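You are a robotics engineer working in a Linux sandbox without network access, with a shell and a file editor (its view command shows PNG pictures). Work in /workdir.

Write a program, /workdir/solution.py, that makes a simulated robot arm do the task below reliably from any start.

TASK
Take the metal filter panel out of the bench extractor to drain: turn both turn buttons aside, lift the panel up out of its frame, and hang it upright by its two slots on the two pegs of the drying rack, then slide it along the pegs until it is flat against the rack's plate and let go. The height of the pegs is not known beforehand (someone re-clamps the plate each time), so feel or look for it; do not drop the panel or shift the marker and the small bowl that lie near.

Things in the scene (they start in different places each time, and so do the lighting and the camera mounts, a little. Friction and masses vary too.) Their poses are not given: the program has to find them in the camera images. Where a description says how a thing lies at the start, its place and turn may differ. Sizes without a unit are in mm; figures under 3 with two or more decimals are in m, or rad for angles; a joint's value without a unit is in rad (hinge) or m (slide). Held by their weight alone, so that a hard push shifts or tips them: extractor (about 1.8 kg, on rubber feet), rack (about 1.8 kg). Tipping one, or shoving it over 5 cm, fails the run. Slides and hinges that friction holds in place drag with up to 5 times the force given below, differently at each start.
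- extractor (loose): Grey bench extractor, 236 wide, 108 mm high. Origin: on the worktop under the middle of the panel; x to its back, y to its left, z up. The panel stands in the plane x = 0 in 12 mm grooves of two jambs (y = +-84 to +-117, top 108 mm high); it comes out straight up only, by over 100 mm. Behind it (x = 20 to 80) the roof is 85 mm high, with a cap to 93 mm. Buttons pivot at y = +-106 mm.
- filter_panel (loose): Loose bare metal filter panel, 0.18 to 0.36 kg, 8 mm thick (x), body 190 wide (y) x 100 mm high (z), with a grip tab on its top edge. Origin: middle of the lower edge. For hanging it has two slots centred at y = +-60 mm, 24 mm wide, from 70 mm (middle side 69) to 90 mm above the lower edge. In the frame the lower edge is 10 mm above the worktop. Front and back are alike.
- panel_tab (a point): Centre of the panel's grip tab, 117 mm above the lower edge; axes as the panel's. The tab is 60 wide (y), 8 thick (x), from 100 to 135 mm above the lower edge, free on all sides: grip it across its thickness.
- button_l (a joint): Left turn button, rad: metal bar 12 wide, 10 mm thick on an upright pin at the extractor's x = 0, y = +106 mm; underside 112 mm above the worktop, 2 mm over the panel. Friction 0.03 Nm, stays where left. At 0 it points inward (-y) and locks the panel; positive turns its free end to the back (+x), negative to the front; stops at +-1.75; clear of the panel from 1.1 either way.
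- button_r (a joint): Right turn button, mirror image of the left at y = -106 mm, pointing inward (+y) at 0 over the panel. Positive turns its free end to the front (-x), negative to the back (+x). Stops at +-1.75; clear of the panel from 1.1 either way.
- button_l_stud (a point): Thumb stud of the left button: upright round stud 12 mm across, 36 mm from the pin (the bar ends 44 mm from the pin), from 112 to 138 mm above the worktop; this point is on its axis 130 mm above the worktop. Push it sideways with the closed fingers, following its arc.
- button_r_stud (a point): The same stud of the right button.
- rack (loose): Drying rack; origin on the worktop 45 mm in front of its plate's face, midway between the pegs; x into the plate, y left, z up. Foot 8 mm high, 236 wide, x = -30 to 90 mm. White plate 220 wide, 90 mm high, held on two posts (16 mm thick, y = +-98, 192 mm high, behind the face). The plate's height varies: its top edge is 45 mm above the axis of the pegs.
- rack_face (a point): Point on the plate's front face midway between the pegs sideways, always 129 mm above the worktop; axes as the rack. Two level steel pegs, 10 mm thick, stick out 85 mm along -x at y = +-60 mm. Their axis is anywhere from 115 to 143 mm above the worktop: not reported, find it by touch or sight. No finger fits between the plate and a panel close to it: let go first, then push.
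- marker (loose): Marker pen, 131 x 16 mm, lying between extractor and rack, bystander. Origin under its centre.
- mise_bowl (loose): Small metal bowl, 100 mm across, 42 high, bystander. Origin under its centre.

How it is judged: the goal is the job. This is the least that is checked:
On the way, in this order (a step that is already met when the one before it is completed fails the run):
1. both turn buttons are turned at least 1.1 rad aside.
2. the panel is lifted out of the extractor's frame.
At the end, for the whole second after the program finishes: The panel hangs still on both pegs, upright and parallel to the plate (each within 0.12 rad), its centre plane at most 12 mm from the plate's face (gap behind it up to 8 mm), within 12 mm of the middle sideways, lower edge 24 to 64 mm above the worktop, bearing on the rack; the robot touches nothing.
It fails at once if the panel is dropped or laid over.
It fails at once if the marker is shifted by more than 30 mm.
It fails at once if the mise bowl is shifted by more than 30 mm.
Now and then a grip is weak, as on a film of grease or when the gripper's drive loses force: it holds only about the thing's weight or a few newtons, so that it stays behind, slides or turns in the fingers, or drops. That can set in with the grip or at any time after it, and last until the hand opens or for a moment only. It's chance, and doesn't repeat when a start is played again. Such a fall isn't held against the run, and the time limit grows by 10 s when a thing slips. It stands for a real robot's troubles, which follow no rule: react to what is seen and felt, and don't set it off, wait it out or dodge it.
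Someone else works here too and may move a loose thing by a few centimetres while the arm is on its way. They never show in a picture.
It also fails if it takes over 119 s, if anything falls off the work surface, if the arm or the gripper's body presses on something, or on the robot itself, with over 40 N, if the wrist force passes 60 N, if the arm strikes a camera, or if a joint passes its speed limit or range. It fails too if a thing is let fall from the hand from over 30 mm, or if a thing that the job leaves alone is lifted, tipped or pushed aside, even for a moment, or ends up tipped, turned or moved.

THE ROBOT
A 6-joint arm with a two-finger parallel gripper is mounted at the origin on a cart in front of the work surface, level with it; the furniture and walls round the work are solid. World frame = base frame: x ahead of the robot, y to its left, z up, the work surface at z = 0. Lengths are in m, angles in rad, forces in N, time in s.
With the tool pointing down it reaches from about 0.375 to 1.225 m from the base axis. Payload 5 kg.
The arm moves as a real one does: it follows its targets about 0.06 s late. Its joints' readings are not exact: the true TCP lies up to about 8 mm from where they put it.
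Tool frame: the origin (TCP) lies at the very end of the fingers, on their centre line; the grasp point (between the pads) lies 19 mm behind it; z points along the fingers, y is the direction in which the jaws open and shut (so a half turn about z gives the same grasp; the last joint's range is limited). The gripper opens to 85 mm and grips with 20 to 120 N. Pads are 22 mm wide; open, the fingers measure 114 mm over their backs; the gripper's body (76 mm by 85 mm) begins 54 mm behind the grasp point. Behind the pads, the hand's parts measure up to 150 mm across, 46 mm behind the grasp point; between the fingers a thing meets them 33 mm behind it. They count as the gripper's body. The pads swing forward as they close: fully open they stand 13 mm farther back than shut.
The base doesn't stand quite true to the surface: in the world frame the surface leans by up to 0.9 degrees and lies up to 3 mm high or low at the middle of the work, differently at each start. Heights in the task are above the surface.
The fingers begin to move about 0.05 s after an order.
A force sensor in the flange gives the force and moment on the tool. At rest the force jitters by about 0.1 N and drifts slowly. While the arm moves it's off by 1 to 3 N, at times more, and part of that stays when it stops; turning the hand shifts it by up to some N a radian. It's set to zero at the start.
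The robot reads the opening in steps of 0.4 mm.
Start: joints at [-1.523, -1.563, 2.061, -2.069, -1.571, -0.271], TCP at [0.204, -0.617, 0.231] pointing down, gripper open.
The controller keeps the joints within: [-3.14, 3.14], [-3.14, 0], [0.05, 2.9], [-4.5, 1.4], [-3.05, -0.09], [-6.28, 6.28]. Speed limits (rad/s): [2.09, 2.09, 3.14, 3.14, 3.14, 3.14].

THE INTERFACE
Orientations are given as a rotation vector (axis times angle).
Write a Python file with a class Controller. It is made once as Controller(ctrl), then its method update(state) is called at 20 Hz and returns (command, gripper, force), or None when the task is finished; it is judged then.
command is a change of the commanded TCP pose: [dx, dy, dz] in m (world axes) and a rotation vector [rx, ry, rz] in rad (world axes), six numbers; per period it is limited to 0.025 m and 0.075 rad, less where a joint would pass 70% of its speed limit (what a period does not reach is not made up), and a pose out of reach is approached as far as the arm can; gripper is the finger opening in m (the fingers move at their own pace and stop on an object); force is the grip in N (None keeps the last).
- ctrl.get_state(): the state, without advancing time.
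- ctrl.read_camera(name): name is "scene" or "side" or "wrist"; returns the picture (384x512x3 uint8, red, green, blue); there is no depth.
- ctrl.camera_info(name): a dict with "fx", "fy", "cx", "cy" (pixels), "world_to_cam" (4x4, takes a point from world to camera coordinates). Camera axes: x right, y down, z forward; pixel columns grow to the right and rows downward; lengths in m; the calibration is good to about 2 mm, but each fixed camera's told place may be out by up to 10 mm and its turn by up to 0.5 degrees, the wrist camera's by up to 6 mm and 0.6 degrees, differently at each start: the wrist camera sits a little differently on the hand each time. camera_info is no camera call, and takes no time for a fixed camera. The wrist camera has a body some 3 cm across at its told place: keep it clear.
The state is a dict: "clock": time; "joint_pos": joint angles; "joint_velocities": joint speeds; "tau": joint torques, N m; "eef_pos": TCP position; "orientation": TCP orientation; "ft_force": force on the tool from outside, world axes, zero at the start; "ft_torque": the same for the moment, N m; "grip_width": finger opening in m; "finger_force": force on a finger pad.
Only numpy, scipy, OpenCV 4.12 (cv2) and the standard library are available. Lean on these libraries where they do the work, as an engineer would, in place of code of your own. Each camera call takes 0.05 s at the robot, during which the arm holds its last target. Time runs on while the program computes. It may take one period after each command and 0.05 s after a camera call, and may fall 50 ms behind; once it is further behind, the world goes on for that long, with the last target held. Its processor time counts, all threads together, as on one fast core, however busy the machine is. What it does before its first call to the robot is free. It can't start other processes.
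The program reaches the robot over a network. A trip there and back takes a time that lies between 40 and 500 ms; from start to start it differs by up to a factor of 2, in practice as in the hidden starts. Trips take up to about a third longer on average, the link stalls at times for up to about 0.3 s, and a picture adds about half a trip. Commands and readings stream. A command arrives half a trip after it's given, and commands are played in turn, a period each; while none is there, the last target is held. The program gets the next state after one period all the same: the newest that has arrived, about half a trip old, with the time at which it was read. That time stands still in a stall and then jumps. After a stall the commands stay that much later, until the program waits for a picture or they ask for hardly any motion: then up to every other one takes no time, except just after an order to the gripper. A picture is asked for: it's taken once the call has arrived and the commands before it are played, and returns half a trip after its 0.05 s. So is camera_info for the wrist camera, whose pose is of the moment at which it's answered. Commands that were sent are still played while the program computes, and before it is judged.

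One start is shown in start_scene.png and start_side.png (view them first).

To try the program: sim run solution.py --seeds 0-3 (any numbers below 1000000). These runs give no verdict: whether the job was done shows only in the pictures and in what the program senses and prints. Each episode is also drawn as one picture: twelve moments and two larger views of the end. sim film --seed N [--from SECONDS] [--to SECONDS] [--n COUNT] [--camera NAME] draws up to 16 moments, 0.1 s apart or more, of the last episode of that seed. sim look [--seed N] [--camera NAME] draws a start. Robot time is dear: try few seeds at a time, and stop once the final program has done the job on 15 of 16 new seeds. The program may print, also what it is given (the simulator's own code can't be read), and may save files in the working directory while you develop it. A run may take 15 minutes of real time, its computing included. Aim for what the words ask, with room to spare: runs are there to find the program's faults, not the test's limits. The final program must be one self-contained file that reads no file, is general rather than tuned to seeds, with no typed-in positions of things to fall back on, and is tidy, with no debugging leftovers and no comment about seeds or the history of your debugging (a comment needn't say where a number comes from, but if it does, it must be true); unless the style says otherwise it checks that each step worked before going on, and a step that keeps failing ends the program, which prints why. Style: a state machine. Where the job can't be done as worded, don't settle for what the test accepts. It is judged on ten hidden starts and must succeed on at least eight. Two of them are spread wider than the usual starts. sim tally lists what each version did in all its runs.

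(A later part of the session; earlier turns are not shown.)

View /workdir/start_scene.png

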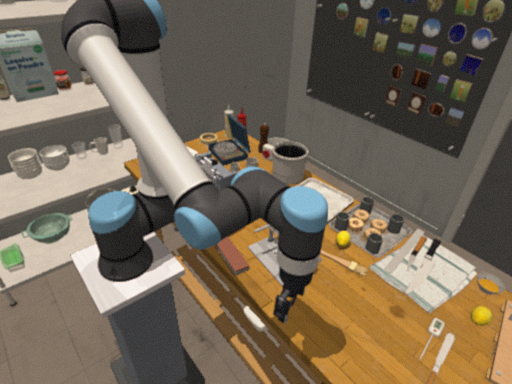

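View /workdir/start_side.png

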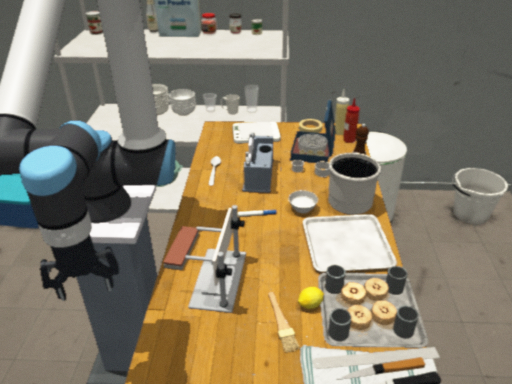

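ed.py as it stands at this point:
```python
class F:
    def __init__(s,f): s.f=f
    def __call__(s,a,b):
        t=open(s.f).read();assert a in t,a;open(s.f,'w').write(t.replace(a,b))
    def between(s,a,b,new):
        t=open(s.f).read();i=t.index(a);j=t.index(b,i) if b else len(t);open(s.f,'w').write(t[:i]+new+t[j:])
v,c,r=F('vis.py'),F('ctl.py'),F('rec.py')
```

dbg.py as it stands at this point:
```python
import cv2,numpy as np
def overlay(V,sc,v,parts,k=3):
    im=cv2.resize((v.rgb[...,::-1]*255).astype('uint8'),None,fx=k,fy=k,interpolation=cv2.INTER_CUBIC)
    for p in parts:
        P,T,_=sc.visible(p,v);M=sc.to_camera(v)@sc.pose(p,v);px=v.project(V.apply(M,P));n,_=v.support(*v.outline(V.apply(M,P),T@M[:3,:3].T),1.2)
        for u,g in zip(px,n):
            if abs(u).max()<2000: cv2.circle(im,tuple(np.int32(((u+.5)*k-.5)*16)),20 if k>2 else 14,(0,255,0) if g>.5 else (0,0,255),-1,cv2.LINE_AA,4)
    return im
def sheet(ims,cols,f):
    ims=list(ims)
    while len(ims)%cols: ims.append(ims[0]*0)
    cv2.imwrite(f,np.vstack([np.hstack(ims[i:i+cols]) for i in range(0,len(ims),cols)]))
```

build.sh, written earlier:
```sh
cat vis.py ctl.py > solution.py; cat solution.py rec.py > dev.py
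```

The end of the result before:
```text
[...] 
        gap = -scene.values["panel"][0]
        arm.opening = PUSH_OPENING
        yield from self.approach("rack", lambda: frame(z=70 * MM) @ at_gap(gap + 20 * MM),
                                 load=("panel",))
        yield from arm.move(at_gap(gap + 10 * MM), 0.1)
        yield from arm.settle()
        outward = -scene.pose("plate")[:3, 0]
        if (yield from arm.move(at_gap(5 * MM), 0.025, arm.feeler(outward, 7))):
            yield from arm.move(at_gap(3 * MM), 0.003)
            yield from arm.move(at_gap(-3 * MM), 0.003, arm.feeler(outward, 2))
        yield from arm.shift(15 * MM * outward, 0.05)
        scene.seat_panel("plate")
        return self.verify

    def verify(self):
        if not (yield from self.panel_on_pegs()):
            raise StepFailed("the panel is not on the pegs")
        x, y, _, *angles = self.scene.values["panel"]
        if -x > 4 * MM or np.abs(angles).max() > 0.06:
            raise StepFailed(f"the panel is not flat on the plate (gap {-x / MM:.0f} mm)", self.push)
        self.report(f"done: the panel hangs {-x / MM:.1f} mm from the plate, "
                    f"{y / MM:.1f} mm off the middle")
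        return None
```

```bash
cd /workdir; python3 - <<'E'
from ed import *
c('''        for y in (-0.17, 0.17):
            yield from self.arm.move(pointing(0.5, y, 0.42, lean=0.1))''','''        wider = 0.02 * self.failures.total()
        for side in (-1, 1):
            yield from self.arm.move(pointing(0.5, side * (0.17 + wider), 0.42 + wider, lean=0.1))''')
c('''    def survey(self):
''','''    def survey(self):
        """Find both things roughly from high up; each retry takes in more of the worktop."""
''')
c('the panel is not flat on the plate (gap','the panel is not yet flat (gap')
E
sh build.sh; sim run solution.py --seeds 100-107
```

```text
seed 100: ran (68.66 s, 8.47 s of it while the program computed)
  peaks (forces smoothed over 0.04 s; joint_speed as a share of its limit): {'wrist_N': 8.24, 'joint_speed': 0.59}
  printed:
    [ 14.1 s] the pegs are 130.3 mm high
    [ 66.9 s] done: the panel hangs 0.1 mm from the plate, -0.2 mm off the middle
seed 101: ran (68.78 s, 8.84 s of it while the program computed)
  peaks (forces smoothed over 0.04 s; joint_speed as a share of its limit): {'wrist_N': 6.4, 'joint_speed': 0.59}
  printed:
    [ 13.5 s] the pegs are 131.4 mm high
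    [ 67.0 s] done: the panel hangs 0.1 mm from the plate, 0.0 mm off the middle
seed 102: ran (68.68 s, 8.38 s of it while the program computed)
  peaks (forces smoothed over 0.04 s; joint_speed as a share of its limit): {'wrist_N': 6.43, 'joint_speed': 0.59}; upsets: ['rack was moved 26 mm at 46.2 s']
  printed:
    [ 14.1 s] the pegs are 143.2 mm high
    [ 66.9 s] done: the panel hangs 0.4 mm from the plate, 0.4 mm off the middle
seed 103: ran (69.58 s, 8.69 s of it while the program computed)
  peaks (forces smoothed over 0.04 s; joint_speed as a share of its limit): {'wrist_N': 7.56, 'joint_speed': 0.59}; upsets: ['rack was moved 18 mm at 9.6 s']
  printed:
    [ 13.9 s] the pegs are 118.7 mm high
    [ 67.8 s] done: the panel hangs 0.1 mm from the plate, -0.6 mm off the middle
seed 104: ran (79.71 s, 9.55 s of it while the program computed)
  peaks (forces smoothed over 0.04 s; joint_speed as a share of its limit): {'wrist_N': 28.38, 'joint_speed': 0.59}
  printed:
    [ 13.6 s] the pegs are 129.3 mm high
    [ 43.7 s] lift: the grip gave way
    [ 78.0 s] done: the panel hangs 0.0 mm from the plate, 0.4 mm off the middle
seed 105: ran (71.05 s, 8.52 s of it while the program computed)
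  peaks (forces smoothed over 0.04 s; joint_speed as a share of its limit): {'wrist_N': 4.81, 'joint_speed': 0.59}; upsets: ['rack was moved 29 mm at 47.4 s']
  printed:
    [ 14.4 s] the pegs are 130.2 mm high
    [ 69.3 s] done: the panel hangs -0.1 mm from the plate, 0.6 mm off the middle
seed 106: ran (67.88 s, 8.35 s of it while the program computed)
  peaks (forces smoothed over 0.04 s; joint_speed as a share of its limit): {'wrist_N': 4.97, 'joint_speed': 0.59}
  printed:
    [ 13.4 s] the pegs are 116.9 mm high
    [ 66.2 s] done: the panel hangs 0.2 mm from the plate, -0.8 mm off the middle
seed 107: ran (68.89 s, 8.47 s of it while the program computed)
  peaks (forces smoothed over 0.04 s; joint_speed as a share of its limit): {'wrist_N': 4.64, 'joint_speed': 0.59}
  printed:
    [ 14.4 s] the pegs are 142.7 mm high
    [ 67.1 s] done: the panel hangs 0.0 mm from the plate, -0.0 mm off the middle
seed 100 drawn, picture: /workdir/pics/film_25_100.png
seed 101 drawn, picture: /workdir/pics/film_25_101.png
seed 102 drawn, picture: /workdir/pics/film_25_102.png
seed 103 drawn, picture: /workdir/pics/film_25_103.png
seed 104 drawn, picture: /workdir/pics/film_25_104.png
seed 105 drawn, picture: /workdir/pics/film_25_105.png
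seed 106 drawn, picture: /workdir/pics/film_25_106.png
seed 107 drawn, picture: /workdir/pics/film_25_107.png
8 run
```

```bash
cd /workdir; sim film --seed 104 --from 40 --to 43.6 --n 16 --camera wrist; cat > ends.py <<'E'
import sys,cv2,numpy as np
from dbg import sheet
sheet([cv2.resize(cv2.imread(f)[-450:],None,fx=.8,fy=.8,interpolation=cv2.INTER_AREA) for f in sys.argv[1:]],2,'m.png')
E
python3 ends.py pics/film_25_10?.png; cp $(ls -t pics/part_*_104.png|head -1) m2.png
```

View /workdir/m.png

View /workdir/m2.png

```text
picture: /workdir/pics/part_1_104.png
```

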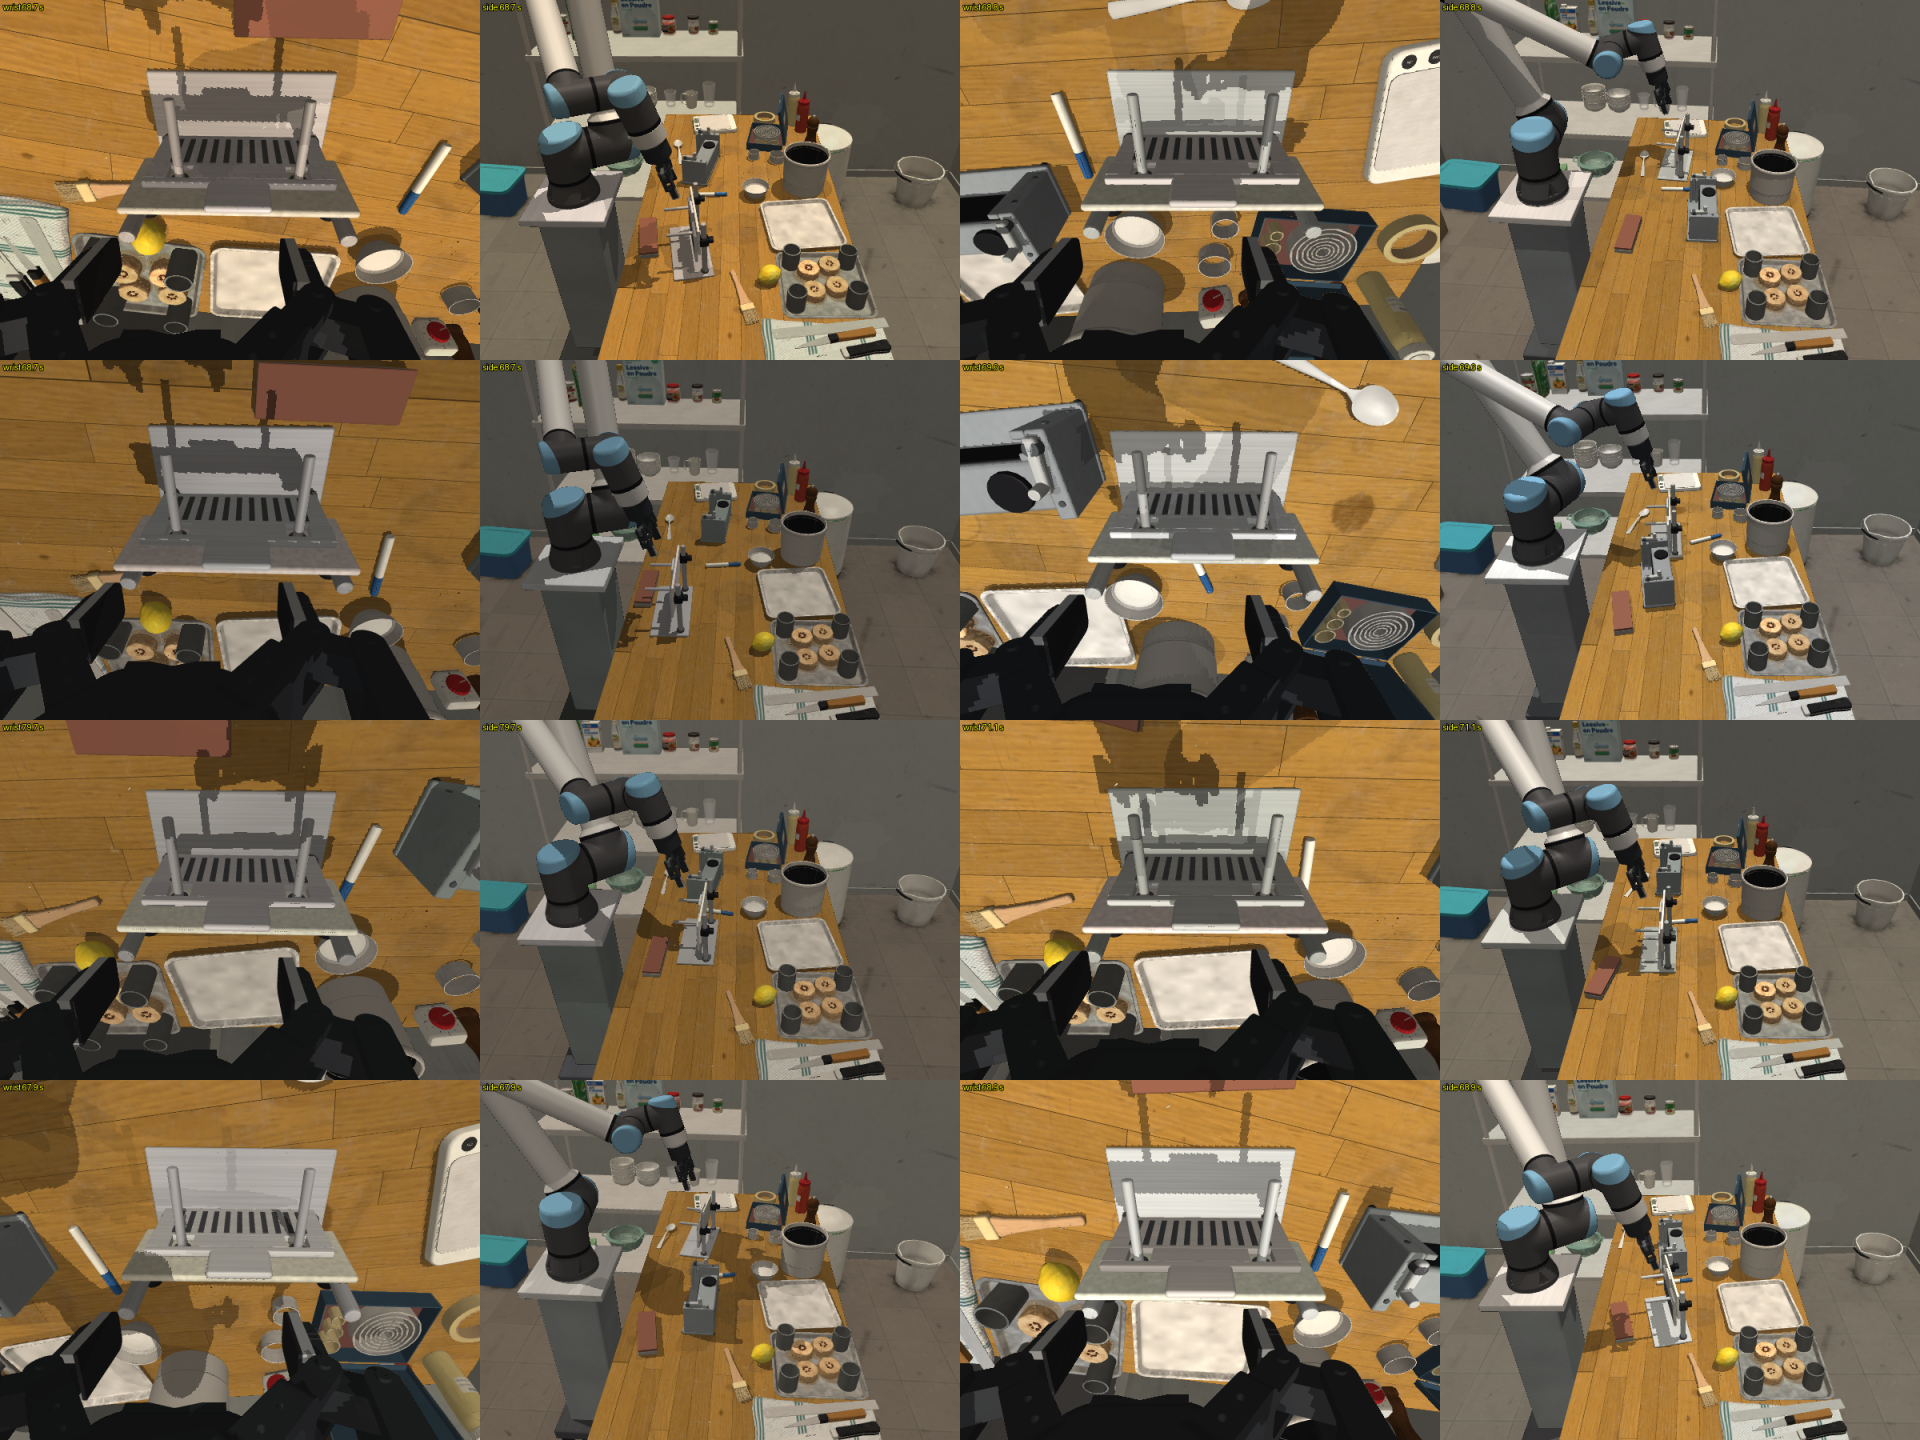

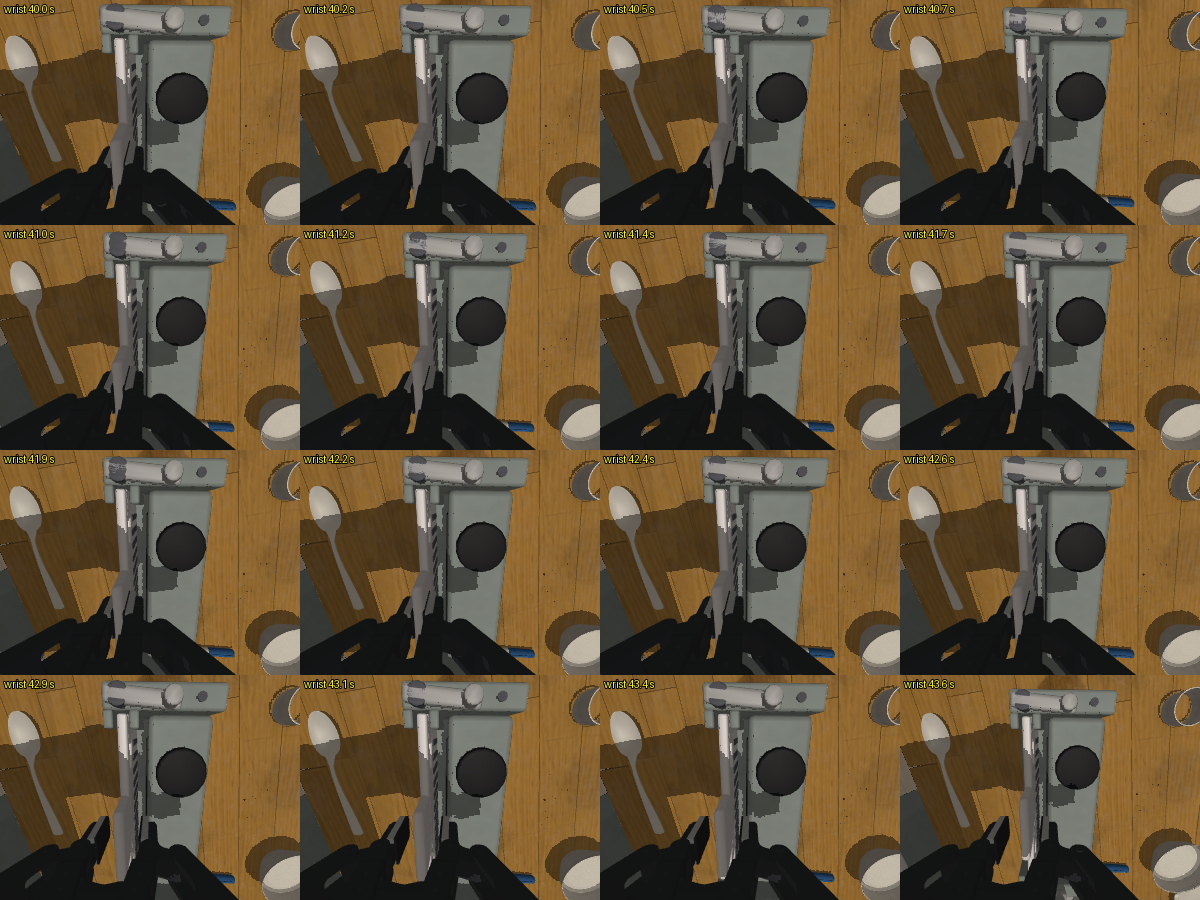

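```bash
cd /workdir; python3 - <<'E'
from ed import *
c('''            clearance = max(arm.target[2, 3] - seated - sag, 0)
            unsure = min(8 * MM if seen else 40 * MM, clearance)''','''            # Stop a little short of the seat: the grooves guide the panel the rest of the way.
            clearance = max(arm.target[2, 3] - seated - sag - 5 * MM, 0)
            unsure = min(4 * MM if seen else 35 * MM, clearance)''')
c('-unsure * up, 0.004','-unsure * up, 0.0025')
E
sh build.sh; sim run solution.py --seeds 200-207 | grep -v drawn
```

```text
seed 200: ran (83.02 s, 9.27 s of it while the program computed)
  peaks (forces smoothed over 0.04 s; joint_speed as a share of its limit): {'wrist_N': 7.33, 'joint_speed': 0.59}
  printed:
    [ 14.5 s] the pegs are 118.5 mm high
    [ 45.6 s] lift: the grip gave way
    [ 81.2 s] done: the panel hangs -0.1 mm from the plate, 0.2 mm off the middle
seed 201: ran (72.13 s, 8.39 s of it while the program computed)
  peaks (forces smoothed over 0.04 s; joint_speed as a share of its limit): {'wrist_N': 7.51, 'joint_speed': 0.59}
  printed:
    [ 14.6 s] the pegs are 121.7 mm high
    [ 70.4 s] done: the panel hangs 0.1 mm from the plate, -0.1 mm off the middle
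seed 202: ran (73.51 s, 8.4 s of it while the program computed)
  peaks (forces smoothed over 0.04 s; joint_speed as a share of its limit): {'wrist_N': 8.5, 'joint_speed': 0.59}
  printed:
    [ 15.3 s] the pegs are 129.0 mm high
    [ 71.7 s] done: the panel hangs 0.0 mm from the plate, 0.4 mm off the middle
seed 203: ran (78.03 s, 9.11 s of it while the program computed)
  peaks (forces smoothed over 0.04 s; joint_speed as a share of its limit): {'wrist_N': 8.58, 'joint_speed': 0.59}; upsets: ['rack was moved 23 mm at 52.7 s']
  printed:
    [ 15.6 s] the pegs are 142.4 mm high
    [ 53.6 s] thread: the pegs missed the slots
    [ 76.2 s] done: the panel hangs -0.1 mm from the plate, -0.2 mm off the middle
seed 204: ran (72.13 s, 8.52 s of it while the program computed)
  peaks (forces smoothed over 0.04 s; joint_speed as a share of its limit): {'wrist_N': 8.27, 'joint_speed': 0.59}
  printed:
    [ 14.7 s] the pegs are 121.3 mm high
    [ 70.4 s] done: the panel hangs 0.2 mm from the plate, 0.2 mm off the middle
seed 205: ran (72.22 s, 8.18 s of it while the program computed)
  peaks (forces smoothed over 0.04 s; joint_speed as a share of its limit): {'wrist_N': 6.4, 'joint_speed': 0.59}; upsets: ['rack was moved 21 mm at 48.2 s']
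  printed:
    [ 15.1 s] the pegs are 142.2 mm high
    [ 70.5 s] done: the panel hangs 0.1 mm from the plate, 0.2 mm off the middle
seed 206: ran (68.63 s, 8.28 s of it while the program computed)
  peaks (forces smoothed over 0.04 s; joint_speed as a share of its limit): {'wrist_N': 5.58, 'joint_speed': 0.59}; upsets: ['rack was moved 22 mm at 47.1 s']
  printed:
    [ 14.0 s] the pegs are 132.5 mm high
    [ 66.9 s] done: the panel hangs -0.1 mm from the plate, 0.4 mm off the middle
seed 207: ran (67.38 s, 8.27 s of it while the program computed)
  peaks (forces smoothed over 0.04 s; joint_speed as a share of its limit): {'wrist_N': 5.4, 'joint_speed': 0.59}; upsets: ['rack was moved 16 mm at 9.2 s']
  printed:
    [ 13.7 s] the pegs are 125.3 mm high
    [ 65.6 s] done: the panel hangs 0.1 mm from the plate, -0.1 mm off the middle
8 run
```

```bash
cd /workdir; sim run solution.py --seeds 208-215 | grep -v drawn; sim film --seed 203 --from 52 --to 54.2 --n 12 --camera wrist; cp $(ls -t pics/part_*_203.png|head -1) m3.png; python3 ends.py pics/film_*_20[0-7].png; mv m.png m2.png; python3 ends.py pics/film_*_20[89].png pics/film_*_21[0-5].png; sim tally
```

View /workdir/m2.png

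View /workdir/m.png

View /workdir/m3.png

```text
seed 208: ran (72.97 s, 8.52 s of it while the program computed)
  peaks (forces smoothed over 0.04 s; joint_speed as a share of its limit): {'wrist_N': 6.97, 'joint_speed': 0.59}
  printed:
    [ 14.9 s] the pegs are 135.6 mm high
    [ 71.1 s] done: the panel hangs -0.0 mm from the plate, -0.5 mm off the middle
seed 209: ran (67.65 s, 8.62 s of it while the program computed)
  peaks (forces smoothed over 0.04 s; joint_speed as a share of its limit): {'wrist_N': 5.34, 'joint_speed': 0.59}
  printed:
    [ 13.4 s] the pegs are 128.2 mm high
    [ 65.9 s] done: the panel hangs 0.1 mm from the plate, 0.0 mm off the middle
seed 210: ran (69.33 s, 8.56 s of it while the program computed)
  peaks (forces smoothed over 0.04 s; joint_speed as a share of its limit): {'wrist_N': 7.15, 'joint_speed': 0.59}; upsets: ['rack was moved 23 mm at 46.0 s']
  printed:
    [ 14.1 s] the pegs are 117.1 mm high
    [ 67.6 s] done: the panel hangs -0.2 mm from the plate, -0.7 mm off the middle
seed 211: ran (83.77 s, 9.37 s of it while the program computed)
  peaks (forces smoothed over 0.04 s; joint_speed as a share of its limit): {'wrist_N': 6.69, 'joint_speed': 0.59}; upsets: ['rack was moved 22 mm at 59.9 s']
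  printed:
    [ 14.9 s] the pegs are 119.3 mm high
    [ 45.5 s] lift: the grip gave way
    [ 82.0 s] done: the panel hangs 0.1 mm from the plate, -0.2 mm off the middle
seed 212: ran (77.2 s, 8.84 s of it while the program computed)
  peaks (forces smoothed over 0.04 s; joint_speed as a share of its limit): {'wrist_N': 6.63, 'joint_speed': 0.59}
  printed:
    [ 13.2 s] the pegs are 137.5 mm high
    [ 35.9 s] turn_buttons: not clear of the panel: button_l
    [ 45.9 s] turn_buttons: not clear of the panel: button_l
    [ 55.7 s] turn_buttons: not clear of the panel: button_l
    [ 65.6 s] turn_buttons: not clear of the panel: button_l
    [ 75.5 s] turn_buttons: not clear of the panel: button_l
    [ 75.5 s] giving up: turn_buttons failed 5 times
seed 213: ran (72.71 s, 8.48 s of it while the program computed)
  peaks (forces smoothed over 0.04 s; joint_speed as a share of its limit): {'wrist_N': 8.62, 'joint_speed': 0.59}
  printed:
    [ 14.7 s] the pegs are 143.4 mm high
    [ 70.9 s] done: the panel hangs -0.0 mm from the plate, -1.1 mm off the middle
seed 214: ran (70.42 s, 8.28 s of it while the program computed)
  peaks (forces smoothed over 0.04 s; joint_speed as a share of its limit): {'wrist_N': 6.9, 'joint_speed': 0.59}; upsets: ['rack was moved 24 mm at 32.5 s']
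  printed:
    [ 14.4 s] the pegs are 135.4 mm high
    [ 68.6 s] done: the panel hangs -0.1 mm from the plate, 0.1 mm off the middle
seed 215: ran (80.53 s, 9.27 s of it while the program computed)
  peaks (forces smoothed over 0.04 s; joint_speed as a share of its limit): {'wrist_N': 5.55, 'joint_speed': 0.59}; upsets: ['rack was moved 25 mm at 9.7 s']
  printed:
    [ 14.0 s] the pegs are 137.1 mm high
    [ 43.8 s] lift: the grip gave way
    [ 78.8 s] done: the panel hangs 0.6 mm from the plate, 0.2 mm off the middle
8 run
picture: /workdir/pics/part_2_203.png
version 1, p0.py: 1 runs, on seeds 0; peak wrist force 0 N, highest fall 0 mm, largest shift of a thing to be left alone 0 mm
version 2, p1.py: 2 runs, on seeds 0-1; peak wrist force 5 N, highest fall 0 mm, largest shift of a thing to be left alone 0 mm
version 3, dev.py: 1 runs, on seeds 1; peak wrist force 4 N, highest fall 0 mm, largest shift of a thing to be left alone 0 mm
version 4, dev.py: 1 runs, on seeds 1; peak wrist force 7 N, highest fall 0 mm, largest shift of a thing to be left alone 0 mm
version 5, dev.py: 4 runs, on seeds 2-5; peak wrist force 14 N, highest fall 0 mm, largest shift of a thing to be left alone 0 mm
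version 6, devslip.py: 2 runs, on seeds 6-7; peak wrist force 9 N, highest fall 0 mm, largest shift of a thing to be left alone 0 mm
version 7, devinj.py: 2 runs, on seeds 8-9; peak wrist force 9 N, highest fall 0 mm, largest shift of a thing to be left alone 0 mm
version 8, devreach.py: 1 runs, on seeds 1; peak wrist force 2 N, highest fall 0 mm, largest shift of a thing to be left alone 0 mm
version 9, dev.py: 3 runs, on seeds 9-11; peak wrist force 9 N, highest fall 0 mm, largest shift of a thing to be left alone 0 mm
version 10, solution.py: 8 runs, on seeds 100-107; peak wrist force 28 N, highest fall 0 mm, largest shift of a thing to be left alone 0 mm
version 11, solution.py as it stands: 16 runs, on seeds 200-215; peak wrist force 9 N, highest fall 34 mm, largest shift of a thing to be left alone 0 mm
```

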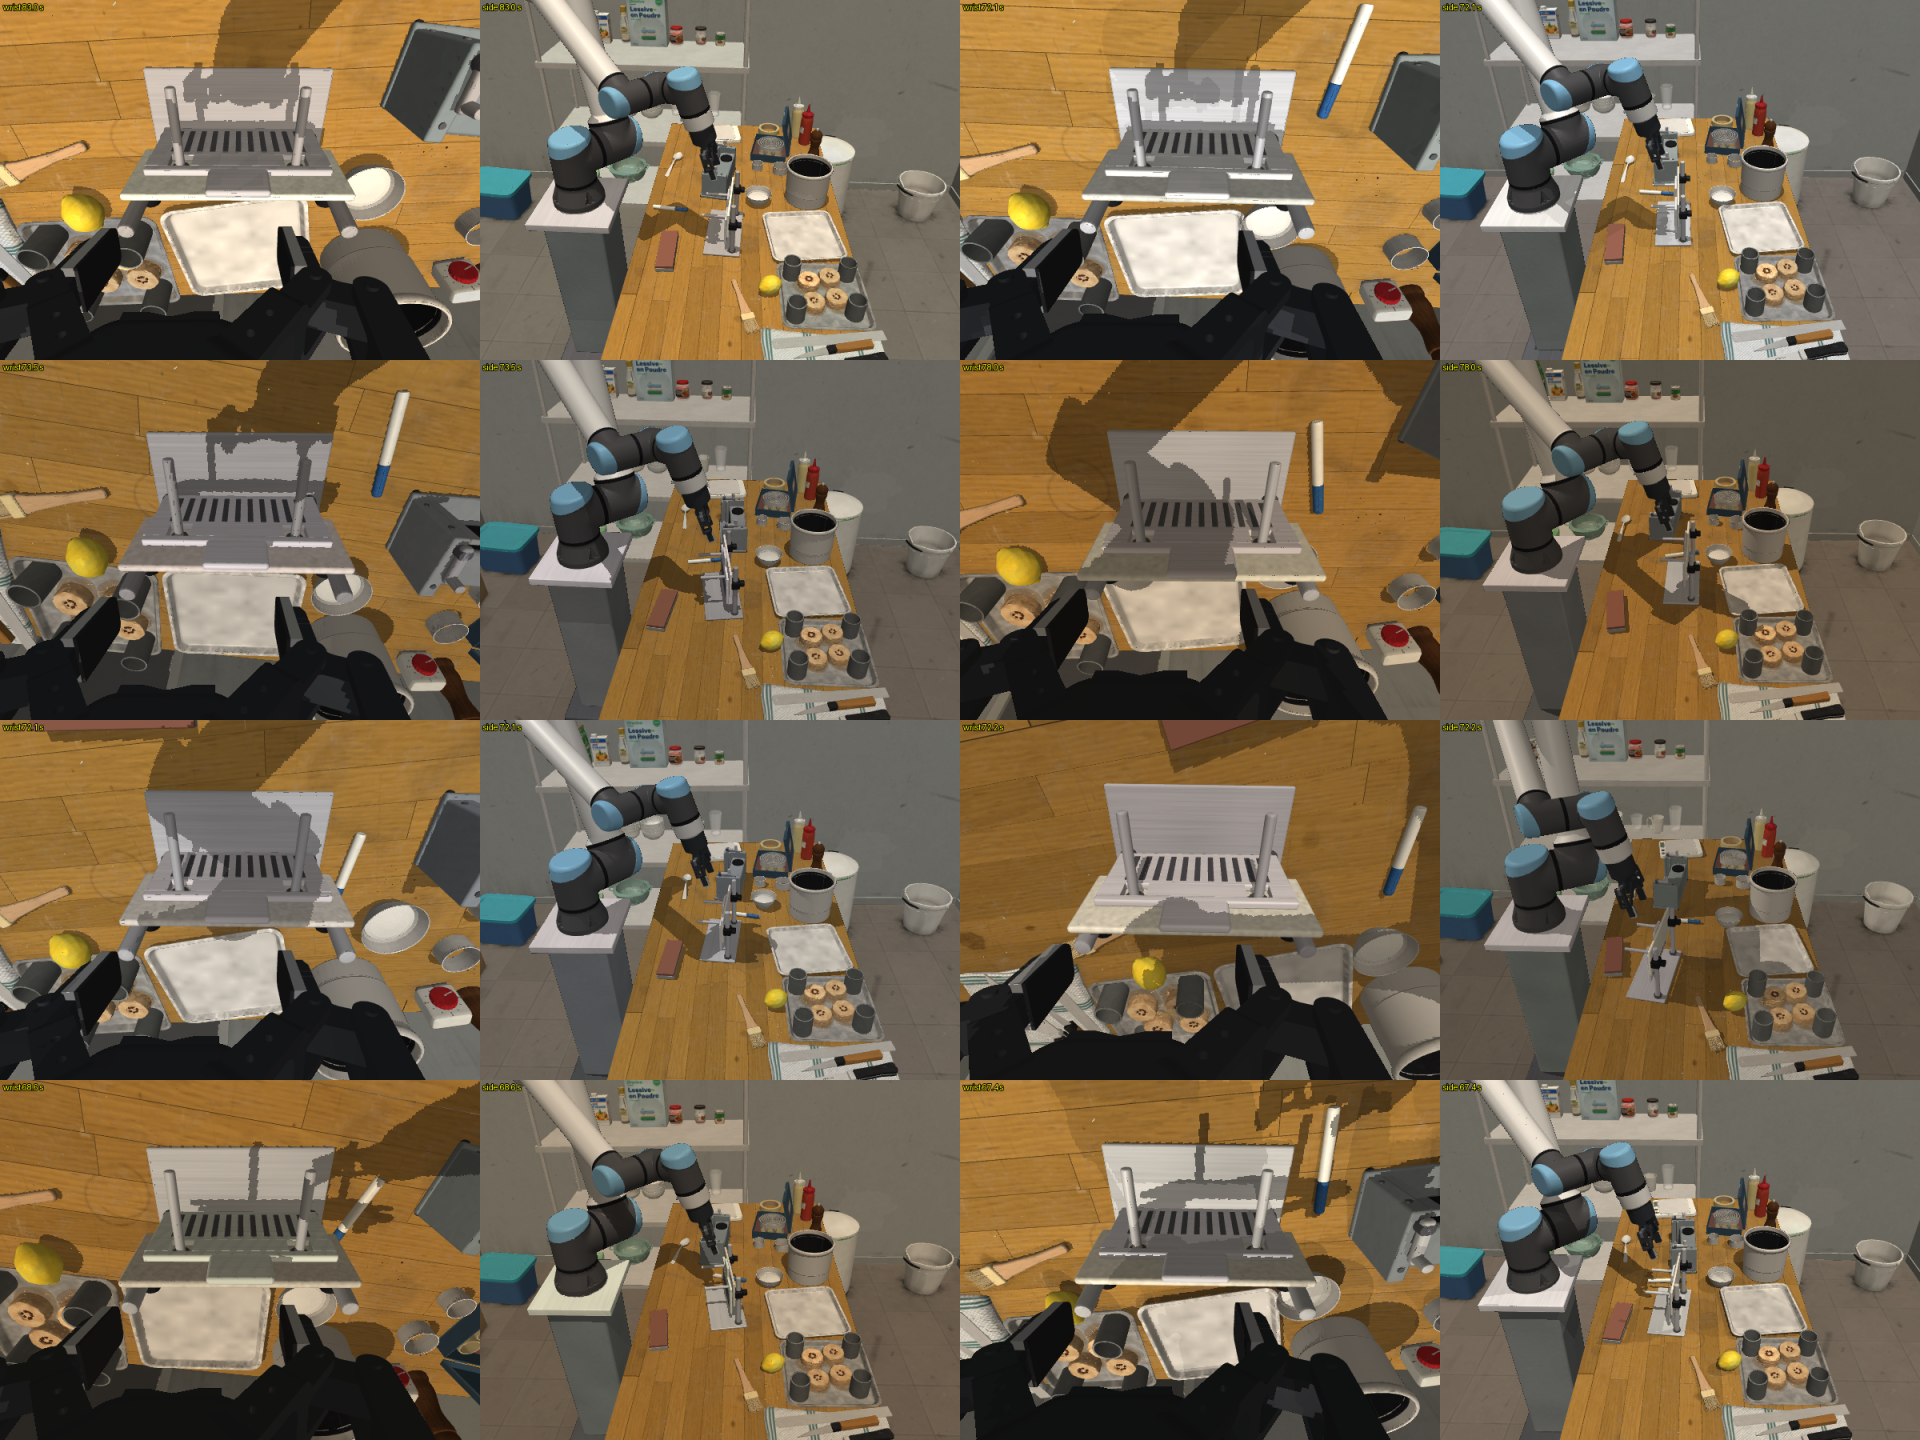

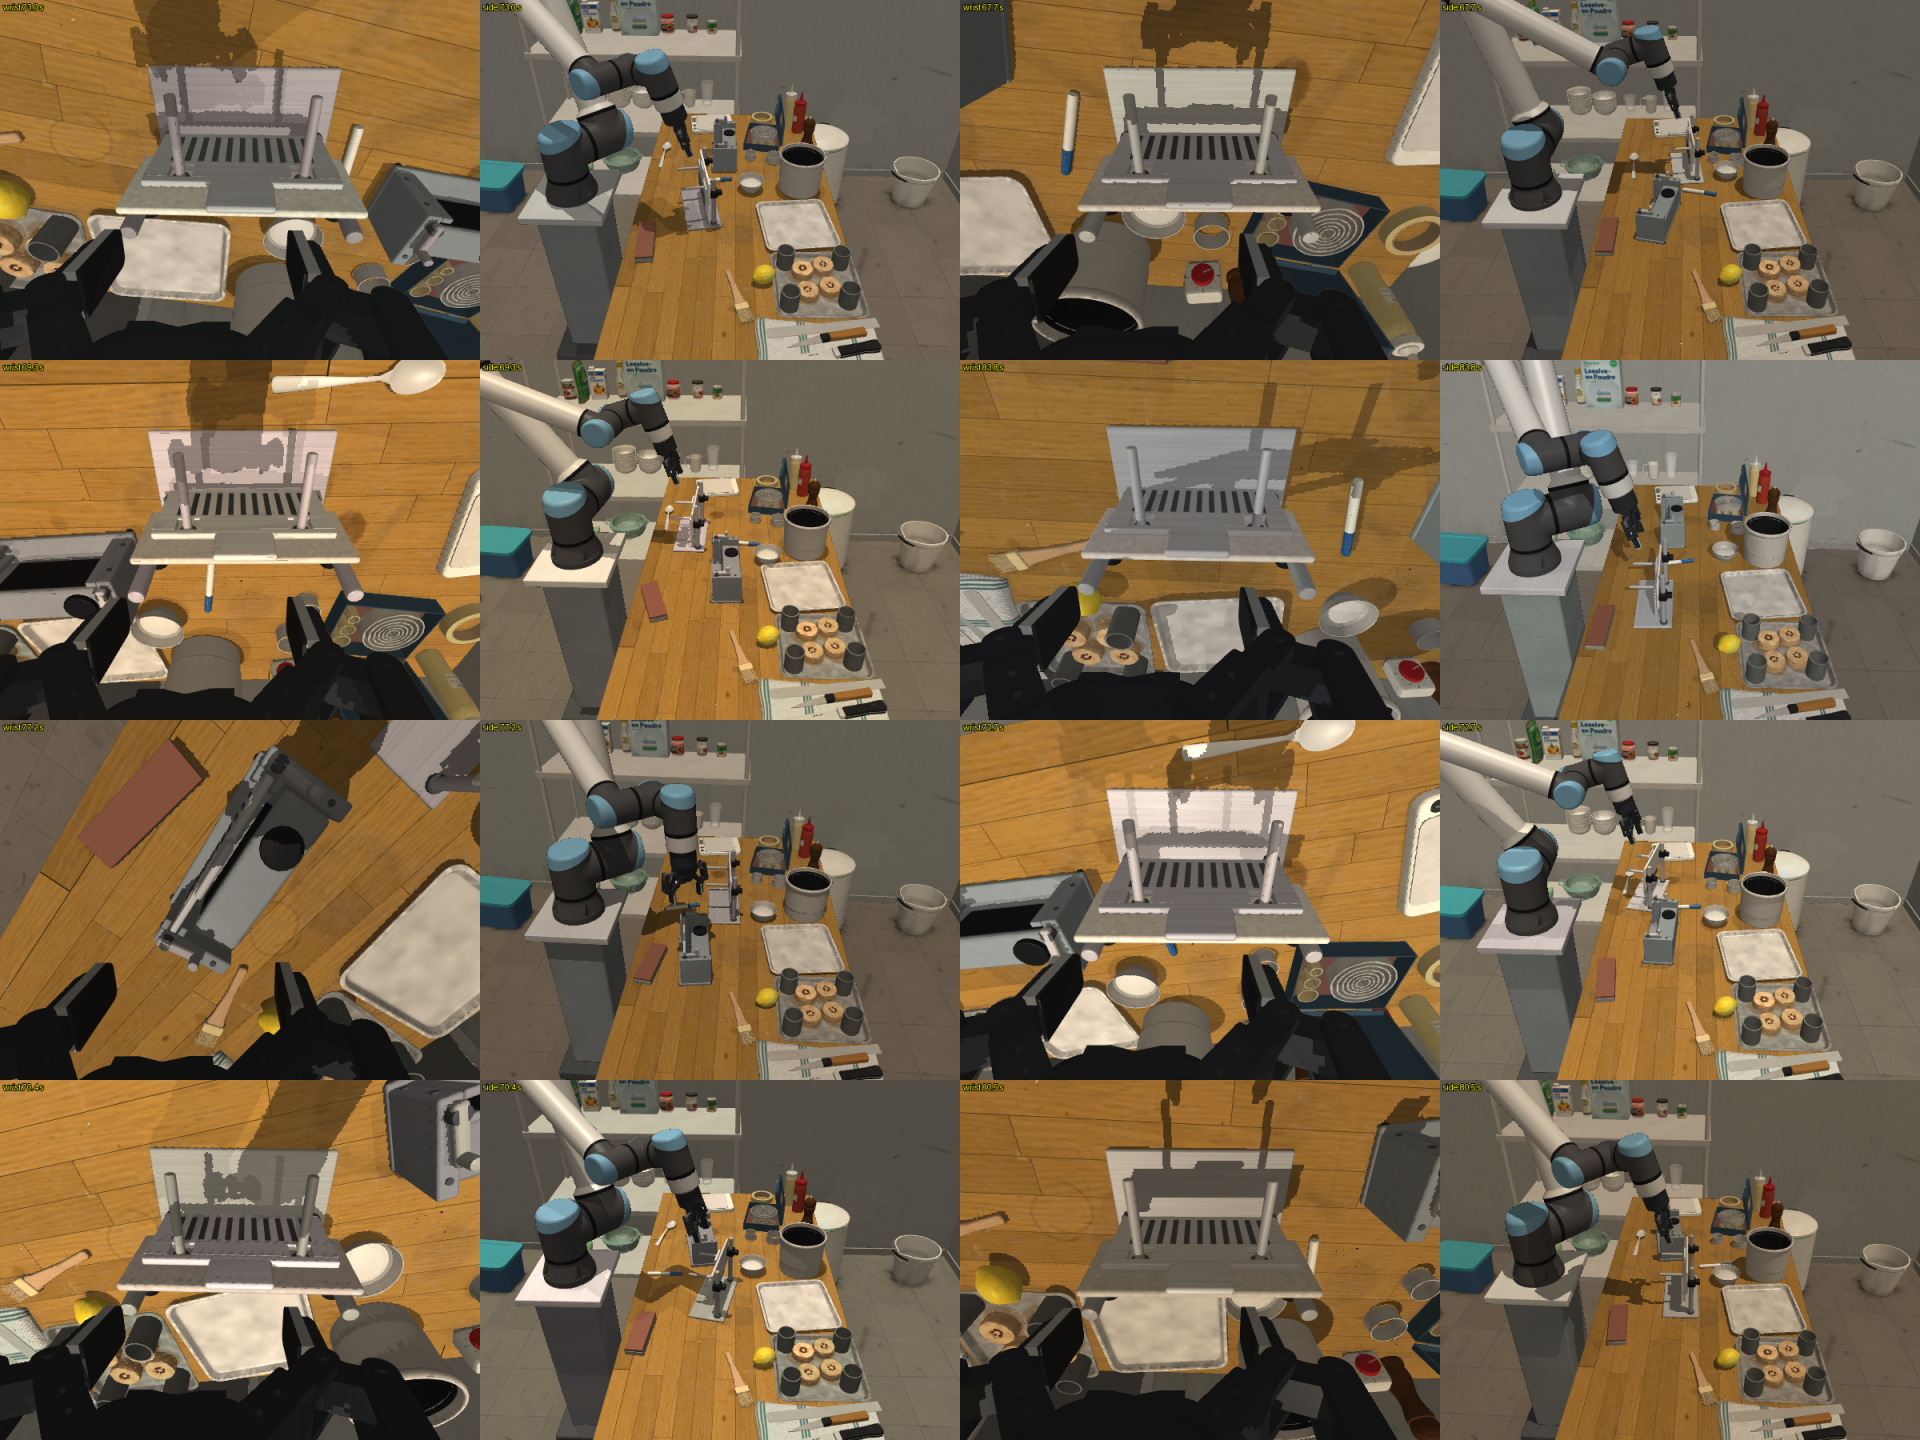

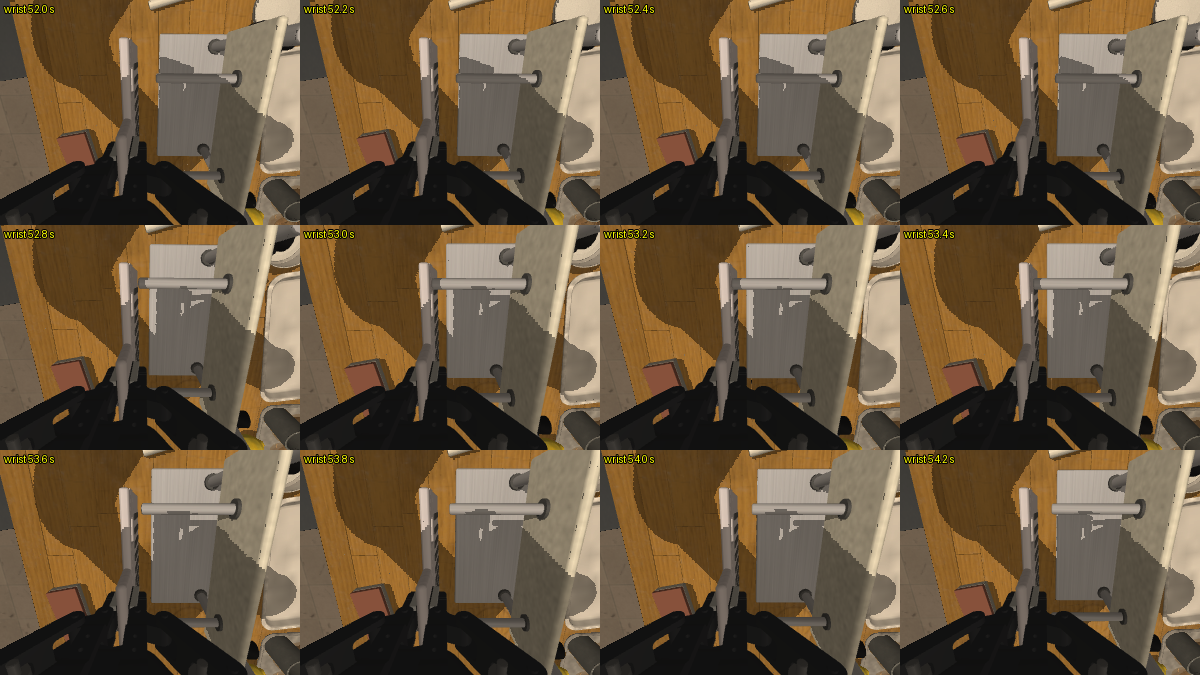

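```bash
cd /workdir; sim film --seed 200 --from 42 --to 45 --n 16 --camera wrist; sim film --seed 211 --from 41.9 --to 44.9 --n 16 --camera wrist; sim film --seed 215 --from 40.2 --to 43.2 --n 16 --camera wrist; for s in 200 211 215; do cp $(ls -t pics/part_*_$s.png|head -1) f$s.png; done
```

View /workdir/f200.png

View /workdir/f211.png

View /workdir/f215.png

```text
picture: /workdir/pics/part_3_200.png
picture: /workdir/pics/part_4_211.png
picture: /workdir/pics/part_5_215.png
```

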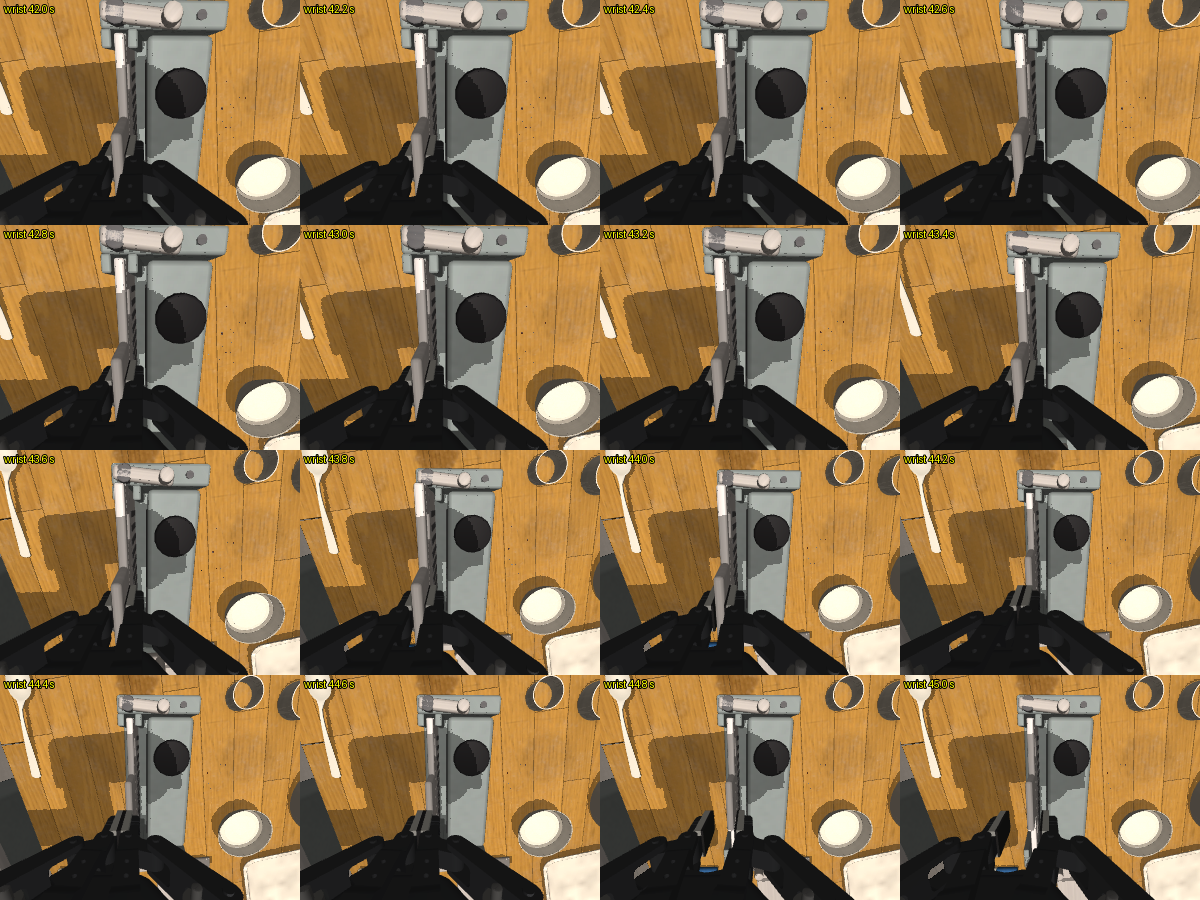

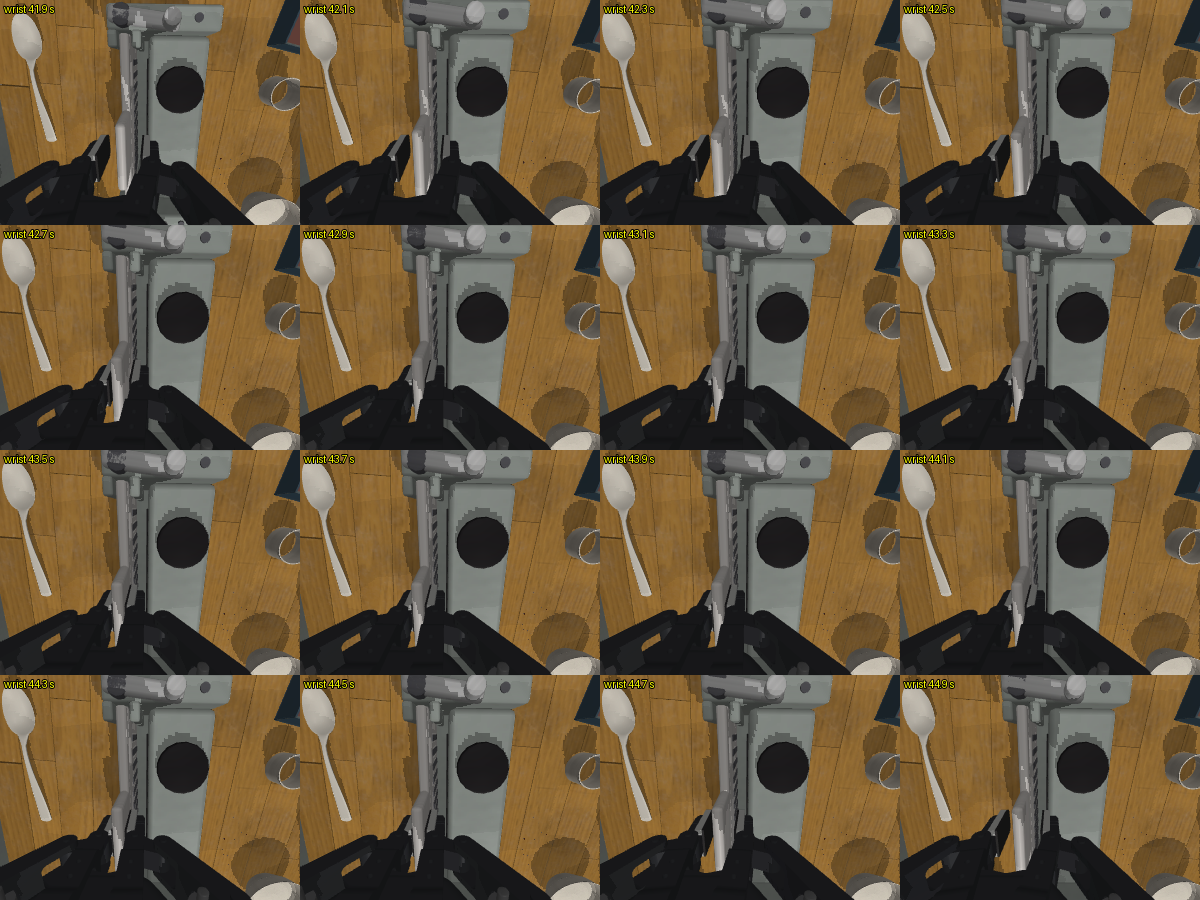

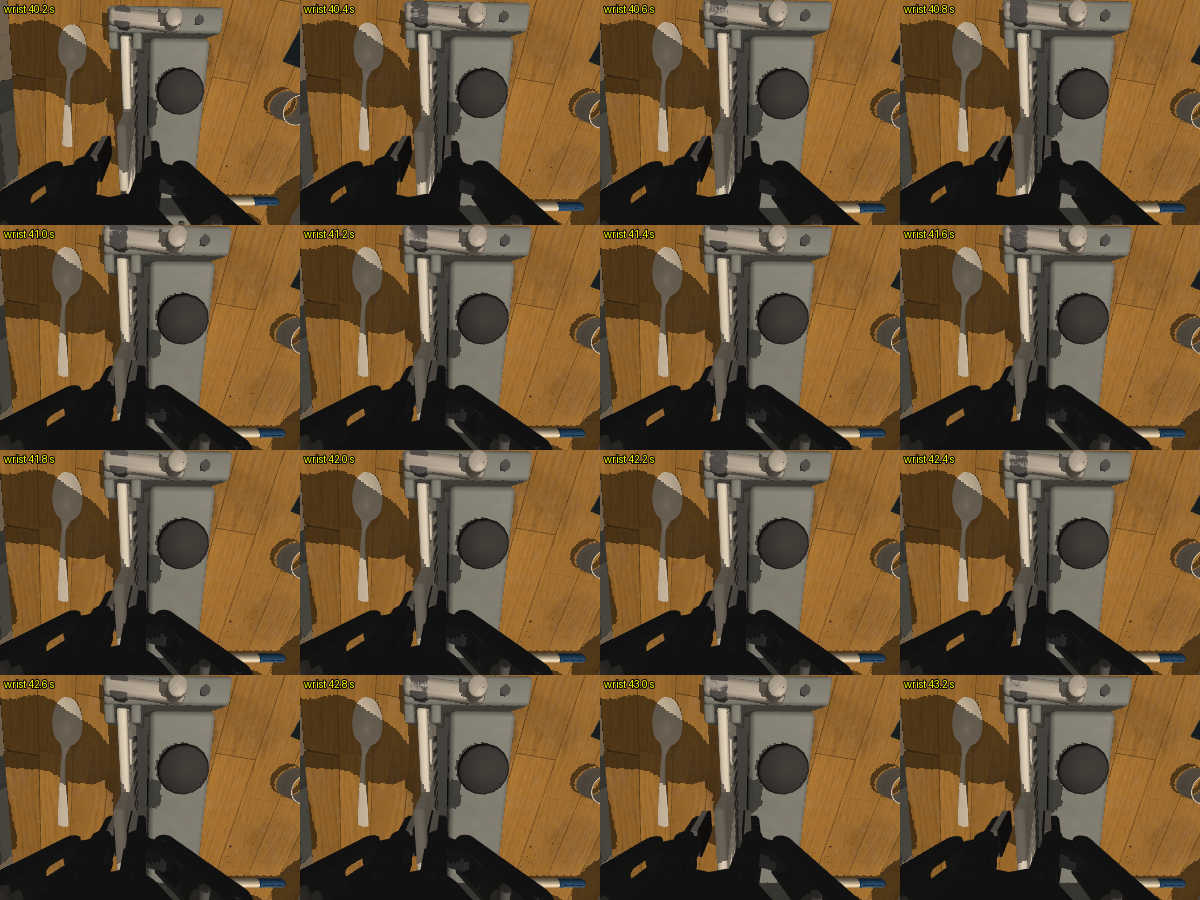

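```bash
cd /workdir; mkdir -p dev_files; for f in *.py *.sh m*.png f2*.png d; do [ "$f" = solution.py ] || mv "$f" dev_files/; done; rm -rf __pycache__; ls; grep -nE "^(import|from) " solution.py; grep -niE "seed|debug|pickle|open\(|imwrite|todo" solution.py; wc -l solution.py; sim tally | tail -1
```

```text
dev_files
pics
solution.py
start_scene.png
start_side.png
7:from collections import Counter
8:from heapq import nlargest
9:from itertools import product
10:from operator import itemgetter
12:import cv2
13:import numpy as np
14:from scipy.interpolate import make_interp_spline
15:from scipy.ndimage import uniform_filter1d
16:from scipy.optimize import least_squares
17:from scipy.spatial.transform import Rotation
1054 solution.py
version 11, solution.py as it stands: 16 runs, on seeds 200-215; peak wrist force 9 N, highest fall 34 mm, largest shift of a thing to be left alone 0 mm
```

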